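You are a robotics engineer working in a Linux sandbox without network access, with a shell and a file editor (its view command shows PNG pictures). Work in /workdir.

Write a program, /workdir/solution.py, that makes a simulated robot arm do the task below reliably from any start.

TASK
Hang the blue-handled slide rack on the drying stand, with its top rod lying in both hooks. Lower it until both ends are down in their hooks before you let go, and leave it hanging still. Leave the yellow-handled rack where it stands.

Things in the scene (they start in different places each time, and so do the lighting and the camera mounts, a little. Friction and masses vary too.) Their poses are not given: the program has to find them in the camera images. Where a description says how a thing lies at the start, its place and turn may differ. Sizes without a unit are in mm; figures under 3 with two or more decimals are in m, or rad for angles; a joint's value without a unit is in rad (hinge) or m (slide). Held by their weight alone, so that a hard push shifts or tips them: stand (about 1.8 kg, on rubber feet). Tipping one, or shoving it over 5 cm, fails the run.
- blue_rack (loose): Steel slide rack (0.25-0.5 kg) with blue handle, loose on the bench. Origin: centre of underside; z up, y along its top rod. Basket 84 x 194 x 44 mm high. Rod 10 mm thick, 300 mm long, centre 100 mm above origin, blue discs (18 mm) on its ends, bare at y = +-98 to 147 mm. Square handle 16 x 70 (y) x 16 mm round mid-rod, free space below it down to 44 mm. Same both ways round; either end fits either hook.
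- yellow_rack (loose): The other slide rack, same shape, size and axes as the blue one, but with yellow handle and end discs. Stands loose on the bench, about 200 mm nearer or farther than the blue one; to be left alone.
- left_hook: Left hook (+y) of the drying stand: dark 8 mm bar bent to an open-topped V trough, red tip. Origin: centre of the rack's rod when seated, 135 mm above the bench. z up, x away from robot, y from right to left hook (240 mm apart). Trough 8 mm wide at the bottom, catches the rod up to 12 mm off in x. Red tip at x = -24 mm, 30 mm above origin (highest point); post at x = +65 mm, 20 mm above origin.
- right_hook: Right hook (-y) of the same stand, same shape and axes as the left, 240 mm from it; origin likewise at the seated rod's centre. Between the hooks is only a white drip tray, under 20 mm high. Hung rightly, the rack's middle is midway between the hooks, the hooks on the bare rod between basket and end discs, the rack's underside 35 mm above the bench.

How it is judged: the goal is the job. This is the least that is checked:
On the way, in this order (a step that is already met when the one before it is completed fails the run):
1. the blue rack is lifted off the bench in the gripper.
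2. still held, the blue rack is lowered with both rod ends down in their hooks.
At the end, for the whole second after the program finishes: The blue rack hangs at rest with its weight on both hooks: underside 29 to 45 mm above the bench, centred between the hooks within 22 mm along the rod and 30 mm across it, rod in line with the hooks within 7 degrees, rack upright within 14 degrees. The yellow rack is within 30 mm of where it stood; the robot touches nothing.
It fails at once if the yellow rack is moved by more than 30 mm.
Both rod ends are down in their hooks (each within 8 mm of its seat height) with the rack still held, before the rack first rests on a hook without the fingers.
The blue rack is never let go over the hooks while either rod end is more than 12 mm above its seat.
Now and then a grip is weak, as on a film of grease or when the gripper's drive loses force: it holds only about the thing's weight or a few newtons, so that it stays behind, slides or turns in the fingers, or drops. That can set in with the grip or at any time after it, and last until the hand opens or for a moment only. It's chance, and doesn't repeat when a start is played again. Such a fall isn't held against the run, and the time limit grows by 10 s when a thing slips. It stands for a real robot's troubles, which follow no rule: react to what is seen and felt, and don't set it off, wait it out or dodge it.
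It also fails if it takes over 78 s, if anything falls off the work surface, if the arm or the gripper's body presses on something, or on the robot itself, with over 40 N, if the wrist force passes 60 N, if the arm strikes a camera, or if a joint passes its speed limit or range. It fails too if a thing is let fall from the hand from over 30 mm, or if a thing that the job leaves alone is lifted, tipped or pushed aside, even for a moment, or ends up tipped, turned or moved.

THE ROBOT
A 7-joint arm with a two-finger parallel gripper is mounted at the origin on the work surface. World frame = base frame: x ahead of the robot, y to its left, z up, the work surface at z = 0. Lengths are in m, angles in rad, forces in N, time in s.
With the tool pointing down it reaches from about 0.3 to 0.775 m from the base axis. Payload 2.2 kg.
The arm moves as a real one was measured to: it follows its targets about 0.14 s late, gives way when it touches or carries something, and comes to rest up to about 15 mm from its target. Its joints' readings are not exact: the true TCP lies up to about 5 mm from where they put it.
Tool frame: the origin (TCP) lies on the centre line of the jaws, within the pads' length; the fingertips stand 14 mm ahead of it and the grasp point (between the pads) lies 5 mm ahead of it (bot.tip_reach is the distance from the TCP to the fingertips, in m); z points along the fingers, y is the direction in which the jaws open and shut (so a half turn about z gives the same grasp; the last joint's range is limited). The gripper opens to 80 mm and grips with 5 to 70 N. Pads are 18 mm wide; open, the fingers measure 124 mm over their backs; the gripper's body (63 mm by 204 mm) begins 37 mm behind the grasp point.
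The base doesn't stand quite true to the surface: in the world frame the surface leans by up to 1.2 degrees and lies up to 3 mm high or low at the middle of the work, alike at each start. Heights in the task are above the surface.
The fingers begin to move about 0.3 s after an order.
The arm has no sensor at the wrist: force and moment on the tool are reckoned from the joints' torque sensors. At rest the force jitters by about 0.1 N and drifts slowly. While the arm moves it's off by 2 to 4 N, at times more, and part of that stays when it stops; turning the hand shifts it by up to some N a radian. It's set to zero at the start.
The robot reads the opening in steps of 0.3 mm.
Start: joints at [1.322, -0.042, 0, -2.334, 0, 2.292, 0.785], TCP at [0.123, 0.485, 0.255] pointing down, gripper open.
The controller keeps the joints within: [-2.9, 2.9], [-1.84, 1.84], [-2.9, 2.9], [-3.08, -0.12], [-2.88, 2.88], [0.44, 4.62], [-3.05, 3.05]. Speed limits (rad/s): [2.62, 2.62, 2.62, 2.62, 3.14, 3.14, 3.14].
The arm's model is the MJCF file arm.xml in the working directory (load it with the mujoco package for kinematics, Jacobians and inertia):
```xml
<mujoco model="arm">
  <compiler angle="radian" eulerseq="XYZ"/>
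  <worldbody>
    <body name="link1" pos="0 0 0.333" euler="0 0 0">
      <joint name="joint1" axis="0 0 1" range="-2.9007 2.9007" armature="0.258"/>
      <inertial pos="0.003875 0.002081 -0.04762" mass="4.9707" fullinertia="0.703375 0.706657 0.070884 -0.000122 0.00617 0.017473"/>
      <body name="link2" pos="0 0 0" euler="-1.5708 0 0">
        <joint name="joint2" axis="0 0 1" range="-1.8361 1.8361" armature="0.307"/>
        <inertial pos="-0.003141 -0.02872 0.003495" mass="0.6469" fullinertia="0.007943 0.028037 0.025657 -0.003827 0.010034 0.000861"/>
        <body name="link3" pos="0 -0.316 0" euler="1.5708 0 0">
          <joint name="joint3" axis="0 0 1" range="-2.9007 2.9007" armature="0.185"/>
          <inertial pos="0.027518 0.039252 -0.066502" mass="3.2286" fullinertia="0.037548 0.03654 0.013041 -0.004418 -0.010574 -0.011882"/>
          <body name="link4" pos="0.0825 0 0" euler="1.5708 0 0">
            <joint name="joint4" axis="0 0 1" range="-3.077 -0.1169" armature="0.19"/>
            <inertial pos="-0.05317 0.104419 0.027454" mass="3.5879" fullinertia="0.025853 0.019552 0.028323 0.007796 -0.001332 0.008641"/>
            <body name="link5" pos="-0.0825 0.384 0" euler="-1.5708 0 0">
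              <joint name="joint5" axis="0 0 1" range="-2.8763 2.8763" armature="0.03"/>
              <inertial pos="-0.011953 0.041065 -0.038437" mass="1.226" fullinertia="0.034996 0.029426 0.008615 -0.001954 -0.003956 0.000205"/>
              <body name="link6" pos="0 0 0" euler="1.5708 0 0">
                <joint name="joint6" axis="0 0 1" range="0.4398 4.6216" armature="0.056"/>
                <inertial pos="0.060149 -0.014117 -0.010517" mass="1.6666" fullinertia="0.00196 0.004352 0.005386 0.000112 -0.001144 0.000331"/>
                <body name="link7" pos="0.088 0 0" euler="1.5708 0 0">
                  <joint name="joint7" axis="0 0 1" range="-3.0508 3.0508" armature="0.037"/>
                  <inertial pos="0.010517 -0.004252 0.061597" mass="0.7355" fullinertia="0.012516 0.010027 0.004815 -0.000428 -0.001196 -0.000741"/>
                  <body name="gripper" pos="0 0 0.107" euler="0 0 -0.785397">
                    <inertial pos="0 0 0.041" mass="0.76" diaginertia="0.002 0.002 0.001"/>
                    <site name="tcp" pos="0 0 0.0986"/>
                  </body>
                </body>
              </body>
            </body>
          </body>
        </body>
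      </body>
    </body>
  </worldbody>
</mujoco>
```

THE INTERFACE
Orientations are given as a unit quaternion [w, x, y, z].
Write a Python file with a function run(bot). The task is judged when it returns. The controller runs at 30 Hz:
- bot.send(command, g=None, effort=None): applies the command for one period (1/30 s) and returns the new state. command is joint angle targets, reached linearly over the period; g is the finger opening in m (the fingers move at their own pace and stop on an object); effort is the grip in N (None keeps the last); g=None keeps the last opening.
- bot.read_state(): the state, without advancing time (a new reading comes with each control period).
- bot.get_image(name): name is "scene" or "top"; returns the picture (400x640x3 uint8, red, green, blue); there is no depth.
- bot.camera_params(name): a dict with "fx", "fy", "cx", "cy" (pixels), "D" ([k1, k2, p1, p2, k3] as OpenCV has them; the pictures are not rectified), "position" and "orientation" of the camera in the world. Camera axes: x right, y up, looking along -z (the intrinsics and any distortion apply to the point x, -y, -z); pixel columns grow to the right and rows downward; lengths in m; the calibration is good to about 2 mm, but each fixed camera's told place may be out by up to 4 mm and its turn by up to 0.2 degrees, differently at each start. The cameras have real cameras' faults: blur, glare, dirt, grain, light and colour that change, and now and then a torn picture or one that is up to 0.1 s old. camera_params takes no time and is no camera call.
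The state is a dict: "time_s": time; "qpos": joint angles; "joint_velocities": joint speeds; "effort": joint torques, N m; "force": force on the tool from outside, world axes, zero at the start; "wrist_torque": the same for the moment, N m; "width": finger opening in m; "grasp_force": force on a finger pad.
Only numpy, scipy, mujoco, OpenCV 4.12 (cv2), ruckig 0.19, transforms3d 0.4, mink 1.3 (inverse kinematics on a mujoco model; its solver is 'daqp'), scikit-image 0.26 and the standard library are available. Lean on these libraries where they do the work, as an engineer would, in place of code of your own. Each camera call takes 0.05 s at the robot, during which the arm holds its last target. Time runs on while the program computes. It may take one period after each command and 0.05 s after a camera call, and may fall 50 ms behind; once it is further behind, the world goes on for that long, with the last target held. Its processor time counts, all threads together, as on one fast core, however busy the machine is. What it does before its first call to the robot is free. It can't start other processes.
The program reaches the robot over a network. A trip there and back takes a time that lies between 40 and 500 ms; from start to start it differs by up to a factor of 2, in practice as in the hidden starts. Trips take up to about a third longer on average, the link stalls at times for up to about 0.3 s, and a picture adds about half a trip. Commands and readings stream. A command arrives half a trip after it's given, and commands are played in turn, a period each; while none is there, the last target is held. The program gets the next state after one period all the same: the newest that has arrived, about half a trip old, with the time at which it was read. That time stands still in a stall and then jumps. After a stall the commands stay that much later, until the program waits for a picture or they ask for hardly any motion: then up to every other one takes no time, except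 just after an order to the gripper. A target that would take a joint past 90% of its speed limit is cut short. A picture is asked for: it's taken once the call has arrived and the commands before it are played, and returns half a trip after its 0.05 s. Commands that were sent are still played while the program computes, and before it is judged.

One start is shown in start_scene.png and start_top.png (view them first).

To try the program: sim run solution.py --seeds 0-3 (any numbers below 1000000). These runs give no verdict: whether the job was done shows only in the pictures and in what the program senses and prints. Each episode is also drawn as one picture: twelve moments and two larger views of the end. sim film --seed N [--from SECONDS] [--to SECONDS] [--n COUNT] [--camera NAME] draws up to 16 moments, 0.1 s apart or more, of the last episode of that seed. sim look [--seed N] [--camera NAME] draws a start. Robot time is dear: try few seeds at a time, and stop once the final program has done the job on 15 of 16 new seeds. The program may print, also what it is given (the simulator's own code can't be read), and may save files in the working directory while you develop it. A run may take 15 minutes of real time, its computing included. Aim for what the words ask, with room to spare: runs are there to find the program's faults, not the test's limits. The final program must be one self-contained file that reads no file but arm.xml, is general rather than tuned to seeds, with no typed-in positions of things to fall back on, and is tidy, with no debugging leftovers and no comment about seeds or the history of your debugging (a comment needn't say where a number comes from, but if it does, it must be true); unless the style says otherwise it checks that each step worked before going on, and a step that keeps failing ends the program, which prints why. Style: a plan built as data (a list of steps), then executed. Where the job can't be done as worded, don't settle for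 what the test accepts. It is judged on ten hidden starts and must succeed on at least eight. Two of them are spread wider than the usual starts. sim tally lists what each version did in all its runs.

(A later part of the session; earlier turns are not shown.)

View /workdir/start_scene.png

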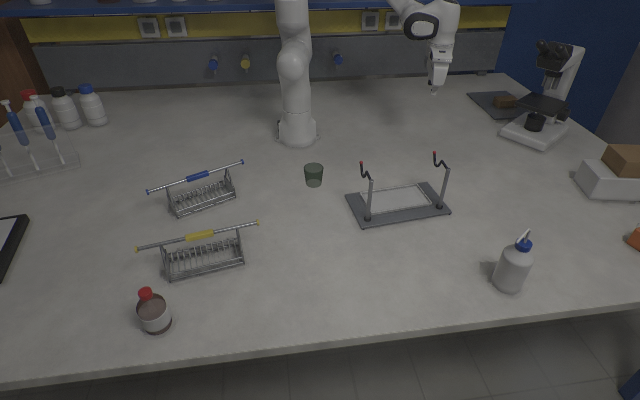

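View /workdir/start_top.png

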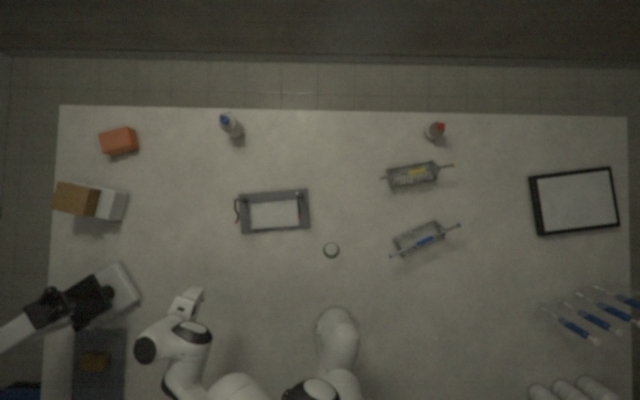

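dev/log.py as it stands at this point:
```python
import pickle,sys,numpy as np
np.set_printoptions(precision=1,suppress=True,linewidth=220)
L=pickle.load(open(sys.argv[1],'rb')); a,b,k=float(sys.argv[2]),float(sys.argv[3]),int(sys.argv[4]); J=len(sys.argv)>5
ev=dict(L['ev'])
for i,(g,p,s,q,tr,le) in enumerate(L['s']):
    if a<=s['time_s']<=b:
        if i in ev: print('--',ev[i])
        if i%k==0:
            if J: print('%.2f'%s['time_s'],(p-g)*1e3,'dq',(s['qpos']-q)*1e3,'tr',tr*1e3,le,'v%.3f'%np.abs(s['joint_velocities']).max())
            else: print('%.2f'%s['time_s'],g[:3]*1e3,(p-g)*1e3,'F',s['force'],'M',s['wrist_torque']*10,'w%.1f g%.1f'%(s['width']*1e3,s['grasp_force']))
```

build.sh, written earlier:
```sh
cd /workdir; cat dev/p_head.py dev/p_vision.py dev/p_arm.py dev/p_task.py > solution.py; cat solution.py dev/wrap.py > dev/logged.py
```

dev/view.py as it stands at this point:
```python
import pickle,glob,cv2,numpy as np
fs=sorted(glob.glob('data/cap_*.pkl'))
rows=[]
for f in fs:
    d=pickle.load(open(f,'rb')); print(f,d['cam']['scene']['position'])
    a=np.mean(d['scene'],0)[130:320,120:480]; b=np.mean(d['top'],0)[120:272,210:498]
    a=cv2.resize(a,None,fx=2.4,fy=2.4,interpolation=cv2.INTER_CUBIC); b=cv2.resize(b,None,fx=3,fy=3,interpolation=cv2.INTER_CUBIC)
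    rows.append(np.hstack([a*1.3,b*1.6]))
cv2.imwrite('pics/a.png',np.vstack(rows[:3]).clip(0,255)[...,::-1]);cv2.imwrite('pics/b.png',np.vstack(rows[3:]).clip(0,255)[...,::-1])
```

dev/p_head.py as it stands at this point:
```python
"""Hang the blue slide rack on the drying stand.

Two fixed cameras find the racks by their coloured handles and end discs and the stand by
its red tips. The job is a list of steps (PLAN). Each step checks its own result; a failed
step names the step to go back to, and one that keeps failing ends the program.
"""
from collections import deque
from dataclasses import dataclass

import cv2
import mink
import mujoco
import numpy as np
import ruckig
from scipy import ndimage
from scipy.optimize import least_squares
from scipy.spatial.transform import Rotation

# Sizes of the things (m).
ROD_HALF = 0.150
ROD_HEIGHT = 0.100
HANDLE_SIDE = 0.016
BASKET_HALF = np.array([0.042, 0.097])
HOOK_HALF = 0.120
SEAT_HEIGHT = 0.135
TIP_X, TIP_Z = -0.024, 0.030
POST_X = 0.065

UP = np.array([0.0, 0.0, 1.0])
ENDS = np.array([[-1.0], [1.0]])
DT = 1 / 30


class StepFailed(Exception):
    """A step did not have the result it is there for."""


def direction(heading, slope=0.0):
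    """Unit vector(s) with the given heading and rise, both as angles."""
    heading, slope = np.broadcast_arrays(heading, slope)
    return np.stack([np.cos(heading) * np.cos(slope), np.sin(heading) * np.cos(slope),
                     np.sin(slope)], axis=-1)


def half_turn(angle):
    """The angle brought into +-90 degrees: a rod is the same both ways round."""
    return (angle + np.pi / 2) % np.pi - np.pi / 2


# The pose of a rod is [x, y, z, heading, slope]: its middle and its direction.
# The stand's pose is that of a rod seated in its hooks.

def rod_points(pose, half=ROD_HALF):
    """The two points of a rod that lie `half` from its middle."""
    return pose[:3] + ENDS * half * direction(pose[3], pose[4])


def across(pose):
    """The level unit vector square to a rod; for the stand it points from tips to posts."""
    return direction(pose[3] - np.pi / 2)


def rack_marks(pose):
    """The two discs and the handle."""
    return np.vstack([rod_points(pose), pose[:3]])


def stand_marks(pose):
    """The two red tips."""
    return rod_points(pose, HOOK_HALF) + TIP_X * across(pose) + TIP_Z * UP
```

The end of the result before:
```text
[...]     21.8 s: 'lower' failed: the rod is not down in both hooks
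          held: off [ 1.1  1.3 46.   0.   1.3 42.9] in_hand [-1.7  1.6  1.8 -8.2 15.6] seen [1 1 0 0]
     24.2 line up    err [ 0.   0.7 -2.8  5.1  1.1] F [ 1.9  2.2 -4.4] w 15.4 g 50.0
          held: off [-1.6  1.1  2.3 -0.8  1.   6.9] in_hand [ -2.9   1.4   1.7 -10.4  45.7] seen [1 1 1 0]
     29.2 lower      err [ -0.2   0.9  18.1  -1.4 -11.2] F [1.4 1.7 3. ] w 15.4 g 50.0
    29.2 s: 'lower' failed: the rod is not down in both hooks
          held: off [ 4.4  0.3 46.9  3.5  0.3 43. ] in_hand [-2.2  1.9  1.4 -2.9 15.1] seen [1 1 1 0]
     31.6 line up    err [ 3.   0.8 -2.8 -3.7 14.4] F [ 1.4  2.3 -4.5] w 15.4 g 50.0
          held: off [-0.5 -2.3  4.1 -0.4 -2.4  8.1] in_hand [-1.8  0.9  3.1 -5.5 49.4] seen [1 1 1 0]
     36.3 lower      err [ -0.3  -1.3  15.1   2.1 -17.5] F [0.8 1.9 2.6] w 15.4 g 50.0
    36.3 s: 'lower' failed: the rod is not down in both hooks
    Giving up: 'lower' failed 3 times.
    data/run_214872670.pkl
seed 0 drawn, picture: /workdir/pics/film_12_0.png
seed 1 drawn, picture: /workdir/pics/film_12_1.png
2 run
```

```bash
cd /workdir; python dev/log.py data/run_214872809.pkl 16.5 22 3; cat > dev/img.py <<'E'
import pickle,sys,numpy as np,cv2
exec(open('solution.py').read())
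L=pickle.load(open(sys.argv[1],'rb'))
print([(i,round(t,1)) for i,(t,n,_) in enumerate(L['img']) if n=='scene'])
cams=[Camera(L['cam'][n]) for n in CAMERAS]
rows=[]
for k in map(int,sys.argv[2:]):
    r=[]
    for c,(t,n,im),w,f in zip(cams,L['img'][k:k+2],(80,62),(6,7.742)):
        u,v=np.rint(c.project(L['poses'][2][:3])).astype(int); h=w*5//8
        r.append(cv2.resize(im[v-h:v+h,u-w:u+w],(880,550),interpolation=cv2.INTER_CUBIC)*1.4)
    rows.append(np.hstack(r))
cv2.imwrite('pics/a.png',np.vstack(rows).clip(0,255)[...,::-1].astype(np.uint8))
E
python dev/img.py data/run_214872809.pkl 0 8 10
```

View /workdir/pics/a.png

```text
17.21 [585.4 156.3 182.5] [ 2.9  0.8 -3.2  3.4  9.5] F [-0.5  0.4 -4.8] M [0.3 0.1 0. ] w15.8 g50.0
-- lower
17.30 [585.4 156.3 182.3] [ 2.9  0.8 -3.   3.4  9.5] F [-0.7  0.2 -4.8] M [0.3 0.  0. ] w15.8 g50.0
17.41 [585.5 156.3 180.9] [ 2.9  0.8 -1.6  3.3  9.5] F [-0.4  0.2 -4.9] M [0.1 0.  0. ] w15.8 g50.0
17.51 [585.6 156.3 178. ] [2.7 0.8 1.3 3.3 9.2] F [-0.7 -0.6 -5.1] M [-1.2  0.2  0.4] w15.8 g50.0
17.60 [585.8 156.3 174.5] [2.5 0.7 4.8 3.5 8.6] F [-1.3 -0.2 -6. ] M [-0.7  0.8  0.4] w15.8 g50.0
17.71 [586.  156.2 171. ] [2.3 0.6 8.3 4.1 7.6] F [-1.5  0.2 -5.6] M [0.1 1.3 0.3] w15.8 g50.0
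17.81 [586.2 156.2 167.5] [ 2.1  0.5 11.7  4.8  6.7] F [-1.6  0.9 -5. ] M [1.1 1.5 0. ] w15.8 g50.0
17.89 [586.4 156.2 164. ] [ 1.7  0.4 14.5  5.2  5.4] F [-0.1  1.1 -5.1] M [ 1.3 -1.2 -0.4] w15.8 g50.0
18.01 [586.6 156.2 160.5] [ 0.9  0.1 15.3  6.   2.2] F [ 0.6  0.4 -3.1] M [ 0.9 -1.5 -0.4] w15.8 g50.0
18.11 [586.8 156.2 157. ] [-0.1 -0.2 15.4  6.6 -1.4] F [-0.2  0.4 -3.6] M [ 0.8 -0.3 -0.1] w15.8 g50.0
18.21 [587.  156.1 153.5] [-1.2 -0.5 15.3  7.1 -5. ] F [-1.9  0.2 -4. ] M [0.6 2.  0.3] w15.8 g50.0
18.29 [587.2 156.1 150. ] [-1.8 -0.7 15.8  7.2 -6.9] F [ 1.1 -0.1 -3.5] M [ 0.3 -2.6 -0.2] w15.8 g50.0
18.41 [587.4 156.1 146.5] [-1.9 -0.7 15.3  7.1 -7.7] F [-0.3 -0.1 -3.3] M [ 0.3 -0.2 -0. ] w15.8 g50.0
18.51 [587.6 156.1 143. ] [-1.9 -0.7 15.4  6.7 -7.7] F [-0.4  0.  -2.6] M [ 0.5 -0.   0.2] w15.8 g50.0
18.61 [587.8 156.1 140.1] [-1.8 -0.7 14.9  6.4 -7.5] F [-1.   0.2 -4.5] M [0.6 0.1 0.2] w15.8 g50.0
18.70 [587.8 156.1 138.8] [-1.5 -0.7 13.2  6.1 -7.2] F [-0.6 -0.2 -4.1] M [-0.1  0.2  0.2] w15.8 g50.0
18.80 [587.8 156.1 138.6] [-1.2 -0.7  9.9  6.  -6.8] F [-0.7  0.5 -3.4] M [ 1.2  0.6 -0.1] w15.8 g50.0
18.90 [587.8 156.1 138.5] [-1.  -0.8  6.8  5.8 -6.5] F [ 1.1 -0.4 -4. ] M [-0.3 -2.8 -0.1] w15.8 g50.0
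19.01 [587.8 156.1 137.9] [-0.8 -0.9  4.6  5.6 -6.3] F [-1.   0.  -3.7] M [0.9 0.6 0.3] w15.8 g50.0
19.11 [587.8 156.1 137.1] [-0.5 -0.9  4.7  5.5 -5.7] F [ 0.3  0.3 -2.6] M [ 2.1 -1.2 -0.1] w15.8 g50.0
19.21 [587.8 156.1 136.3] [-0.3 -0.8  5.6  5.5 -5.1] F [-0.3  0.8 -2.8] M [ 2.5 -0.5 -0.1] w15.8 g50.0
19.30 [587.8 156.1 135.5] [-0.3 -0.8  6.4  5.5 -5. ] F [-0.5  0.8 -3. ] M [ 2.6 -0.3 -0.1] w15.8 g50.0
19.41 [587.8 156.1 134.7] [-0.3 -0.8  7.2  5.5 -5. ] F [-0.6  0.7 -3.1] M [ 2.1 -0.2  0. ] w15.8 g50.0
19.50 [587.8 156.1 133.9] [-0.2 -0.8  7.9  5.5 -4.9] F [-0.5  0.8 -3. ] M [ 2.5 -0.3 -0.1] w15.8 g50.0
19.61 [587.8 156.1 133.1] [-0.2 -0.8  8.5  5.5 -4.8] F [-0.3  1.4 -1.4] M [ 3.8  0.1 -0.5] w15.8 g50.0
19.70 [587.8 156.1 132.3] [-0.2 -0.8  9.3  5.5 -4.8] F [-0.4  1.4 -1.4] M [ 3.8  0.5 -0.5] w15.8 g50.0
19.80 [587.8 156.1 131.5] [-0.2 -0.8 10.1  5.5 -4.8] F [-0.6  1.5 -0.7] M [ 3.8  0.7 -0.5] w15.8 g50.0
19.91 [587.8 156.1 130.7] [-0.2 -0.8 10.8  5.5 -4.7] F [-1.   1.2 -0.3] M [ 3.5  1.3 -0.5] w15.8 g50.0
19.99 [587.8 156.1 129.9] [-0.2 -0.8 11.6  5.5 -4.7] F [-1.1  1.3  0.2] M [ 3.7  1.9 -0.5] w15.8 g50.0
20.11 [587.8 156.1 129.1] [-0.2 -0.8 12.4  5.5 -4.7] F [-1.3  1.4  0.7] M [ 3.9  2.7 -0.6] w15.8 g50.0
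20.18 [587.8 156.1 128.3] [-0.2 -0.8 13.1  5.5 -4.7] F [-1.4  1.5  1.1] M [ 4.   2.8 -0.7] w15.8 g50.0
20.32 [587.8 156.1 127.9] [-0.2 -0.8 13.5  5.5 -4.6] F [-1.9  1.2  1.8] M [ 3.6  3.4 -0.6] w15.8 g50.0
20.39 [587.8 156.1 127.9] [-0.2 -0.8 13.5  5.5 -4.5] F [-2.2  0.9  2.3] M [ 3.   4.1 -0.4] w15.8 g50.0
20.52 [587.8 156.1 127.9] [-0.2 -0.8 13.4  5.5 -4.4] F [-2.1  1.   2.5] M [ 3.   3.9 -0.5] w15.8 g50.0
20.61 [587.8 156.1 127.9] [-0.2 -0.8 13.4  5.5 -4.4] F [-2.   1.   2.5] M [ 3.   3.7 -0.6] w15.8 g50.0
20.71 [587.8 156.1 127.9] [-0.2 -0.8 13.4  5.5 -4.4] F [-2.   1.1  2.4] M [ 3.1  3.6 -0.7] w15.8 g50.0
20.79 [587.8 156.1 127.9] [-0.2 -0.8 13.4  5.5 -4.4] F [-1.9  0.9  2.4] M [ 3.1  3.7 -0.7] w15.8 g50.0
-- line up
21.51 [587.8 156.1 128. ] [-0.2 -0.8 13.4  5.5 -4.4] F [-2.1  1.2  2.5] M [ 3.4  3.9 -0.6] w15.8 g50.0
21.63 [587.8 156.1 129.3] [-0.1 -0.8 12.1  5.5 -4.3] F [-2.   1.   2.4] M [ 3.3  3.7 -0.7] w15.8 g50.0
21.73 [587.7 156.1 133.3] [-0.1 -0.8  8.1  5.7 -4.1] F [-2.   1.1  2.6] M [ 3.2  3.8 -0.5] w15.8 g50.0
21.84 [587.6 156.1 140.2] [ 0.1 -0.8  1.1  6.  -3.7] F [-2.   1.2  2.6] M [ 3.4  3.8 -0.8] w15.8 g50.0
21.94 [587.5 156.1 148.9] [ 0.2 -0.8 -7.6  6.4 -3.2] F [-2.   1.2  2.6] M [ 3.3  3.8 -0.7] w15.8 g50.0
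[(0, 0.2), (2, 0.8), (4, 1.5), (6, 13.1), (8, 16.8), (10, 21.1), (12, 24.1), (14, 29.2), (16, 31.7), (18, 36.8)]
```

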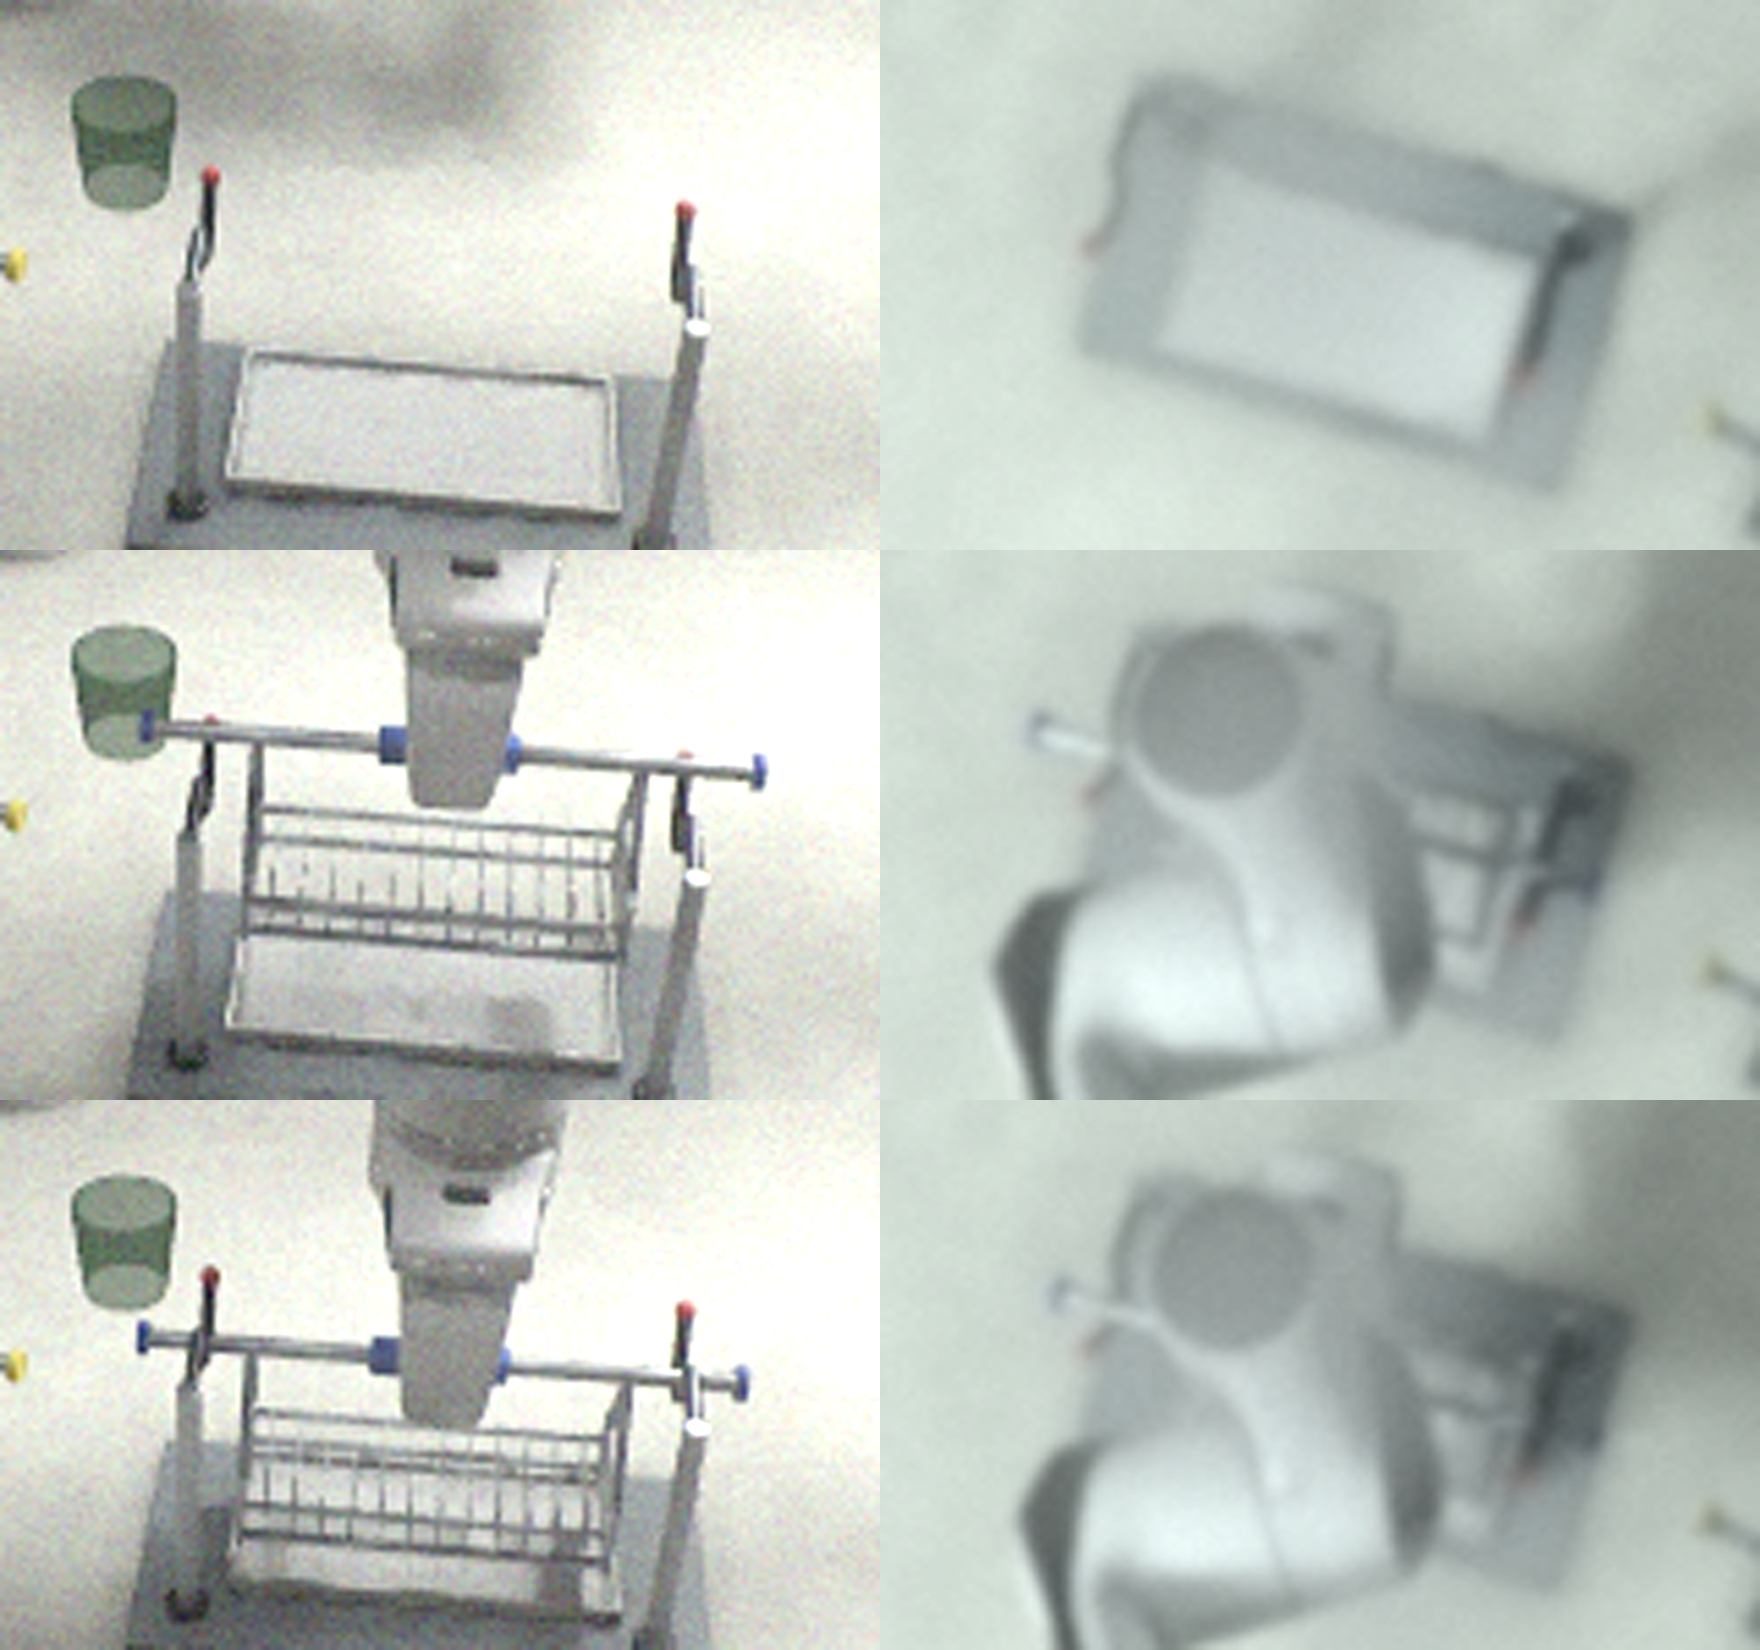

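```bash
cd /workdir; sed -i 's/TIP_X, TIP_Z = -0.024, 0.030/TIP_X, TIP_Z = -0.024, 0.025/' dev/p_head.py; sh dev/build.sh; (cat dev/logged.py; echo "SEAT_TOLERANCE=0.008") > dev/cal.py; sim run dev/cal.py --seeds 1-4
```

```text
seed 1: ran (29.92 s, 0.12 s of it while the program computed)
  peaks (forces smoothed over 0.04 s; joint_speed as a share of its limit): {'wrist_N': 6.23, 'joint_speed': 0.48}
  printed:
      1.8 survey     err [-0.  0.  0.  0.  0.] F [-0.1  0.2  0.1] w 80.6 g 0.0
          rack [ 682.3 -208.1   98.4 2333.4    8.5] yel [ 457.4 -263.2   98.3 1750.8    8. ] stand [ 665.   166.5  135.2 1840.2    6.5]
      5.8 reach      err [ 1.4  3.7  8.9  4.6 10.3] F [ 1.6  3.2 -0.3] w 56.1 g 0.0
      8.8 grip       err [ 1.9 -1.4 -0.8 -1.9 -1.2] F [1.2 3.8 0.9] w 15.4 g 50.0
     10.0 lift       err [  1.6  -1.3 -29.1  -1.8  -5.6] F [ 2.2  3.  -2.6] w 15.4 g 50.0
          held: off [  6.8   2.2 136.8   4.4   2.1 138. ] in_hand [  0.2   2.8   2.1 -10.1   9. ] seen [1 1 1 0]
     12.8 carry      err [  4.7   0.8 -14.8  20.1  -3.8] F [ 1.5  1.8 -3.2] w 15.4 g 50.0
          held: off [ 1.5  0.1 39.   2.4  0.1 40. ] in_hand [-0.7  2.1  2.4 -7.6  9.4] seen [1 1 0 0]
     16.6 line up    err [ 2.7  1.3 -3.7 -6.1  3.9] F [ 0.3  1.7 -4.2] w 15.4 g 50.0
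          held: off [-0.1  1.2 -0.5  1.4  1.2  2.8] in_hand [ -1.8   2.9   1.7 -10.3  18.5] seen [1 1 1 0]
     21.8 lower      err [ 1.5  0.5 16.8 -3.7  4.5] F [0.  0.  3.3] w 15.4 g 50.0
     22.8 let go     err [ 0.9  0.4 10.3 -3.7  4.7] F [1.2 2.6 1. ] w 55.8 g 0.0
     26.4 withdraw   err [  2.3   2.3  -4.5  15.5 -19.1] F [ 1.1  1.  -0.4] w 56.1 g 0.0
     28.4 confirm    err [  2.3   2.3  -4.5  15.5 -19. ] F [ 1.2  0.5 -0.5] w 56.1 g 0.0
          rack [ 664.7  167.2  136.3 1836.6   20.3] off [-0.5  0.8 -0.6  0.4  0.8  2.7]
    28.4 s: the blue rack hangs in both hooks.
    data/run_214924162.pkl
seed 2: ran (30.93 s, 0.14 s of it while the program computed)
  peaks (forces smoothed over 0.04 s; joint_speed as a share of its limit): {'wrist_N': 6.76, 'joint_speed': 0.53}
  printed:
      2.0 survey     err [ 0.  0.  0. -0.  0.] F [ 0.2 -0.1  0.1] w 80.6 g 0.0
          rack [ 575.4 -119.8  100.7 2583.8    9.8] yel [ 419.5 -243.5   99.2 1419.9    9.4] stand [ 551.   232.5  137.7 1332.4    6.9]
      5.9 reach      err [0.9 0.4 8.8 4.9 9.6] F [-1.1  1.4  0.1] w 56.1 g 0.0
      8.9 grip       err [ 2.2  0.  -0.2  4.9 -0. ] F [0.7 0.2 0.3] w 15.4 g 50.0
     10.2 lift       err [  3.6  -0.2 -59.1   4.8   2.5] F [-1.4 -0.  -4.8] w 15.4 g 50.0
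          held: off [ -1.7  -0.8 142.   -7.   -0.9 139.4] in_hand [ 1.1  3.5  2.2  2.3 -2.5] seen [1 1 1 1]
     13.3 carry      err [ -5.6  -3.3 -11.5  19.7  -8. ] F [ 0.1 -1.3 -4.7] w 15.4 g 50.0
          held: off [ 0.3  1.8 39.8  3.7  1.8 42.1] in_hand [ 0.2  3.1  1.5 -2.  -0.6] seen [1 1 1 1]
     17.5 line up    err [ 3.2  1.7 -1.4 -9.9  7.9] F [-0.2 -0.5 -6.2] w 15.4 g 50.0
          held: off [-1.  -1.6  1.4 -1.  -1.6  2.5] in_hand [ 0.8  4.   1.7 -0.9 -0.7] seen [1 1 1 1]
     22.7 lower      err [-2.  -2.2 16.8 -1.1  4.9] F [ 0.5 -1.   0.3] w 15.4 g 50.0
     23.8 let go     err [-2.1 -2.3 16.4  0.8  4.5] F [-1.1 -1.   0.9] w 55.4 g 0.0
     27.3 withdraw   err [  0.9   3.3  -5.   10.3 -19.2] F [-0.7 -0.6  0. ] w 56.1 g 0.0
     29.4 confirm    err [  0.9   3.3  -4.9  10.2 -19.1] F [-0.4 -0.6  0.2] w 56.1 g 0.0
          rack [ 549.9  230.4  140.9 1322.7   14.7] off [-1.8 -2.4  2.3  0.5 -2.4  4.2]
    29.4 s: the blue rack hangs in both hooks.
    data/run_214924034.pkl
seed 3: ran (29.87 s, 0.21 s of it while the program computed)
  peaks (forces smoothed over 0.04 s; joint_speed as a share of its limit): {'wrist_N': 5.98, 'joint_speed': 0.57}
  printed:
      1.9 survey     err [0. 0. 0. 0. 0.] F [-0.2 -0.2 -0.1] w 80.6 g 0.0
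          rack [ 698.7 -165.8  101.9 2860.1   -0.3] yel [ 447.8 -260.8   99.8 1756.5    1.9] stand [ 560.4  153.3  135.9 1622.8    1.8]
      5.8 reach      err [ 1.7  4.3  8.4  4.8 10.7] F [-0.1 -0.6 -1.2] w 56.1 g 0.0
      8.8 grip       err [ 0.7 -0.8 -0.7 -0.5 -0.6] F [-1.8 -0.  -1. ] w 15.4 g 50.0
     10.0 lift       err [  1.1  -0.9 -26.   -0.5  -5.2] F [-1.3 -0.2 -3.4] w 15.4 g 50.0
          held: off [  5.4   2.3 135.9   1.6   2.3 136. ] in_hand [-0.5  1.4 -1.  -3.5  6.4] seen [1 1 1 1]
     13.0 carry      err [  3.9   1.1 -13.   19.2  -5.9] F [-0.2 -0.4 -5.5] w 15.4 g 50.0
          held: off [ 3.   0.5 38.7  2.4  0.5 39.1] in_hand [-1.2  1.  -0.8  0.6  4.1] seen [1 1 1 0]
     16.9 line up    err [ 3.3  1.2 -4.3 -1.7  4. ] F [-1.8 -0.5 -5.9] w 15.4 g 50.0
          held: off [-0.2  0.1  0.4 -0.2  0.1  1. ] in_hand [-1.4  1.  -1.   1.   5.8] seen [1 1 1 1]
     21.9 lower      err [ 0.  -0.  15.4 -0.4  0.7] F [-2.  -0.7  1. ] w 15.4 g 50.0
     22.9 let go     err [ 0.3  0.  11.6 -0.4  0.9] F [-0.1  0.3 -0.6] w 55.4 g 0.0
     26.5 withdraw   err [  2.2   3.   -5.1  15.  -19.8] F [ 0.3  0.1 -1.2] w 56.1 g 0.0
     28.4 confirm    err [  2.2   3.   -5.1  15.  -19.7] F [ 0.  -0.6 -1.3] w 56.1 g 0.0
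          rack [ 560.1  152.6  136.7 1619.8    5.1] off [-0.7 -0.7  0.4 -0.  -0.7  1.2]
    28.4 s: the blue rack hangs in both hooks.
    data/run_214923101.pkl
seed 4: ran (31.31 s, 0.23 s of it while the program computed)
  peaks (forces smoothed over 0.04 s; joint_speed as a share of its limit): {'wrist_N': 5.63, 'joint_speed': 0.51}
  printed:
      2.1 survey     err [ 0. -0. -0. -0. -0.] F [ 0.2  0.  -0. ] w 80.6 g 0.0
          rack [ 595.6 -221.6  100.2 2269.    11.1] yel [ 436.4 -255.5  100.  1802.4    5.9] stand [ 597.9  161.2  138.2 1316.4    6.7]
      6.2 reach      err [-2.8 -0.9 20.1 13.5 16.5] F [3.  0.  1.8] w 56.1 g 0.0
     10.1 grip       err [ 1.9 -0.4 -3.  -1.5 -0.3] F [1.7 0.  1.1] w 15.4 g 50.0
     11.3 lift       err [  2.3  -0.5 -36.7  -1.6  -5.1] F [ 2.3  0.1 -2.4] w 15.4 g 50.0
          held: off [  2.5   0.6 143.1  -1.9   0.5 139.1] in_hand [-4.7 -0.2  4.7 -1.5 -1.5] seen [1 1 1 1]
     14.3 carry      err [  5.1   0.7 -13.6  19.8 -14.9] F [ 1.5  1.2 -3.8] w 15.4 g 50.0
          held: off [-0.4  0.7 38.3  3.4  0.6 40.1] in_hand [ -5.9  -1.1   3.9 -11.3  -2.7] seen [1 1 1 1]
     18.1 line up    err [ 2.9  1.1 -3.  -6.   8.8] F [ 1.6  1.1 -3.9] w 15.4 g 50.0
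          held: off [-1.7 -0.   0.6 -0.9 -0.   1. ] in_hand [-6.4 -0.3  4.3 -6.9  1.6] seen [1 1 1 1]
     22.9 lower      err [-0.7 -0.5 12.6 -7.8 -2.7] F [-2.5  1.1  4.2] w 15.4 g 50.0
     24.0 let go     err [ 0.7 -0.2 10.  -7.7  0.5] F [0.  0.1 0.8] w 55.8 g 0.0
     27.6 withdraw   err [  0.7   3.1  -4.9   9.3 -19.1] F [1.  0.5 0.4] w 56.1 g 0.0
     29.8 confirm    err [  0.7   3.1  -4.9   9.3 -19.1] F [0.6 0.3 0.2] w 56.1 g 0.0
          rack [ 597.   161.7  139.9 1312.9    8. ] off [-1.4  0.2  1.5 -0.6  0.2  1.8]
    29.8 s: the blue rack hangs in both hooks.
    data/run_214924622.pkl
seed 1 drawn, picture: /workdir/pics/film_16_1.png
seed 2 drawn, picture: /workdir/pics/film_16_2.png
seed 3 drawn, picture: /workdir/pics/film_16_3.png
seed 4 drawn, picture: /workdir/pics/film_16_4.png
4 run
```

View /workdir/pics/film_16_2.png

```bash
cd /workdir; cat > dev/tipcal.py <<'E'
import pickle,sys,numpy as np
exec(open('solution.py').read())
np.set_printoptions(precision=1,suppress=True,linewidth=220)
for f in sys.argv[1:]:
    L=pickle.load(open(f,'rb'))
    if L['ev'][-1][1]!='confirm': continue
    cams=[Camera(L['cam'][n]) for n in CAMERAS]
    V=lambda ims:[View(c,[i for t,m,i in ims if m==n]) for c,n in zip(cams,CAMERAS)]
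    v=V(L['img'][:6]); S=[find_rack(v,'blue'),find_rack(v,'yellow'),find_stand(v)]
    pl=reconcile(cams,S,[.1,.1,.135])
    v2=V(L['img'][-6:]); r=find_rack(v2,'blue'); st=S[2].pose
    ax=np.array([across(st),direction(st[3]),UP])
    print(f,((rod_points(r.pose,.12)-rod_points(st,.12))@ax.T*1e3).ravel(),'plane',pl*1e3, 'fit',np.abs(r.misfit(cams,r.pose)).max().round(1),r.seen.sum())
E
for z in 0.025 0.027 0.028; do sed -i "s/TIP_X, TIP_Z = .*/TIP_X, TIP_Z = -0.024, $z/" solution.py; python dev/tipcal.py data/run_21492*; done;  python dev/img.py data/run_214924034.pkl 0 10 12
```

View /workdir/pics/a.png

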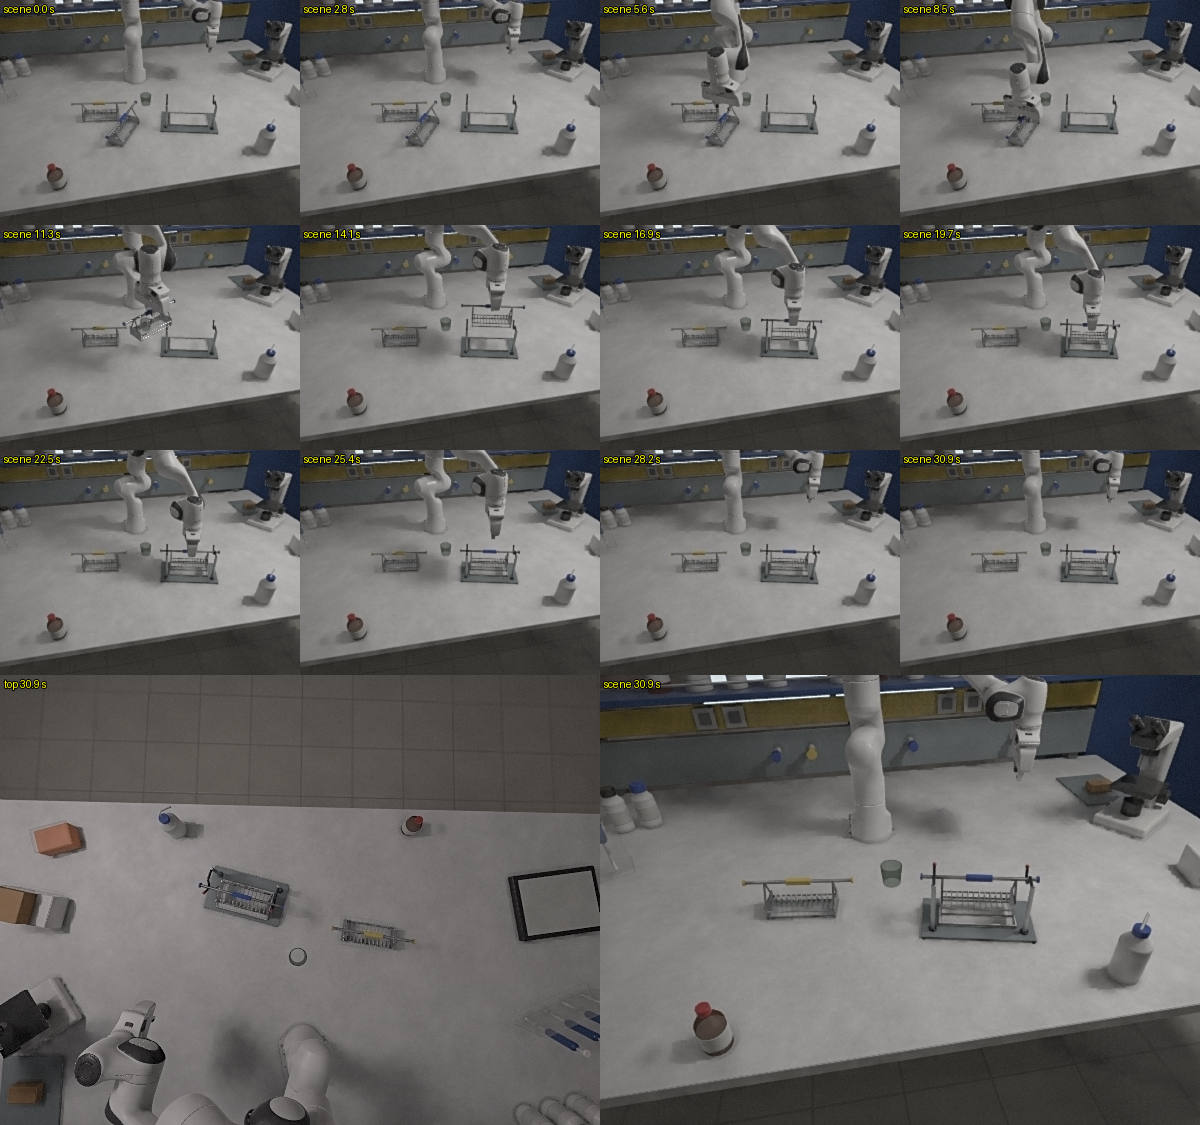

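```text
data/run_214923101.pkl [-0.7 -0.7  0.4 -0.  -0.7  1.2] plane [-1.7  4.8  1.5] fit 2.9 6
data/run_214924034.pkl [-1.8 -2.4  2.3  0.5 -2.4  4.2] plane [ 2.3 -2.2  7.8] fit 3.7 6
data/run_214924162.pkl [-0.5  0.8 -0.6  0.4  0.8  2.7] plane [ 1.4 -2.9  5.9] fit 1.6 6
data/run_214924622.pkl [-1.4  0.2  1.5 -0.6  0.2  1.8] plane [ 3.3 -2.4  8. ] fit 3.0 6
data/run_214923101.pkl [-1.3 -0.7  1.7 -0.1 -0.7  3.1] plane [-2.3  4.7 -1.7] fit 2.9 6
data/run_214924034.pkl [-2.3 -2.4  3.7  0.5 -2.4  6.1] plane [ 1.9 -2.4  4.9] fit 3.7 6
data/run_214924162.pkl [-0.9  1.   0.9  0.2  0.9  4.6] plane [ 1.7 -4.5  3. ] fit 1.6 6
data/run_214924622.pkl [-1.9  0.1  2.9 -0.6  0.1  3.9] plane [ 3.6 -4.1  4.9] fit 3.0 6
data/run_214923101.pkl [-1.6 -0.6  2.3 -0.2 -0.7  4. ] plane [-2.5  4.7 -3.3] fit 2.9 6
data/run_214924034.pkl [-2.6 -2.4  4.3  0.4 -2.5  7.1] plane [ 1.7 -2.5  3.4] fit 3.6 6
data/run_214924162.pkl [-1.1  1.   1.6  0.2  1.   5.5] plane [ 1.9 -5.3  1.5] fit 1.6 6
data/run_214924622.pkl [-2.2  0.1  3.6 -0.5  0.1  4.9] plane [ 3.7 -4.9  3.4] fit 3.0 6
[(0, 0.2), (2, 0.9), (4, 1.6), (6, 12.9), (8, 17.2), (10, 22.4), (12, 27.7), (14, 28.4), (16, 29.0)]
```

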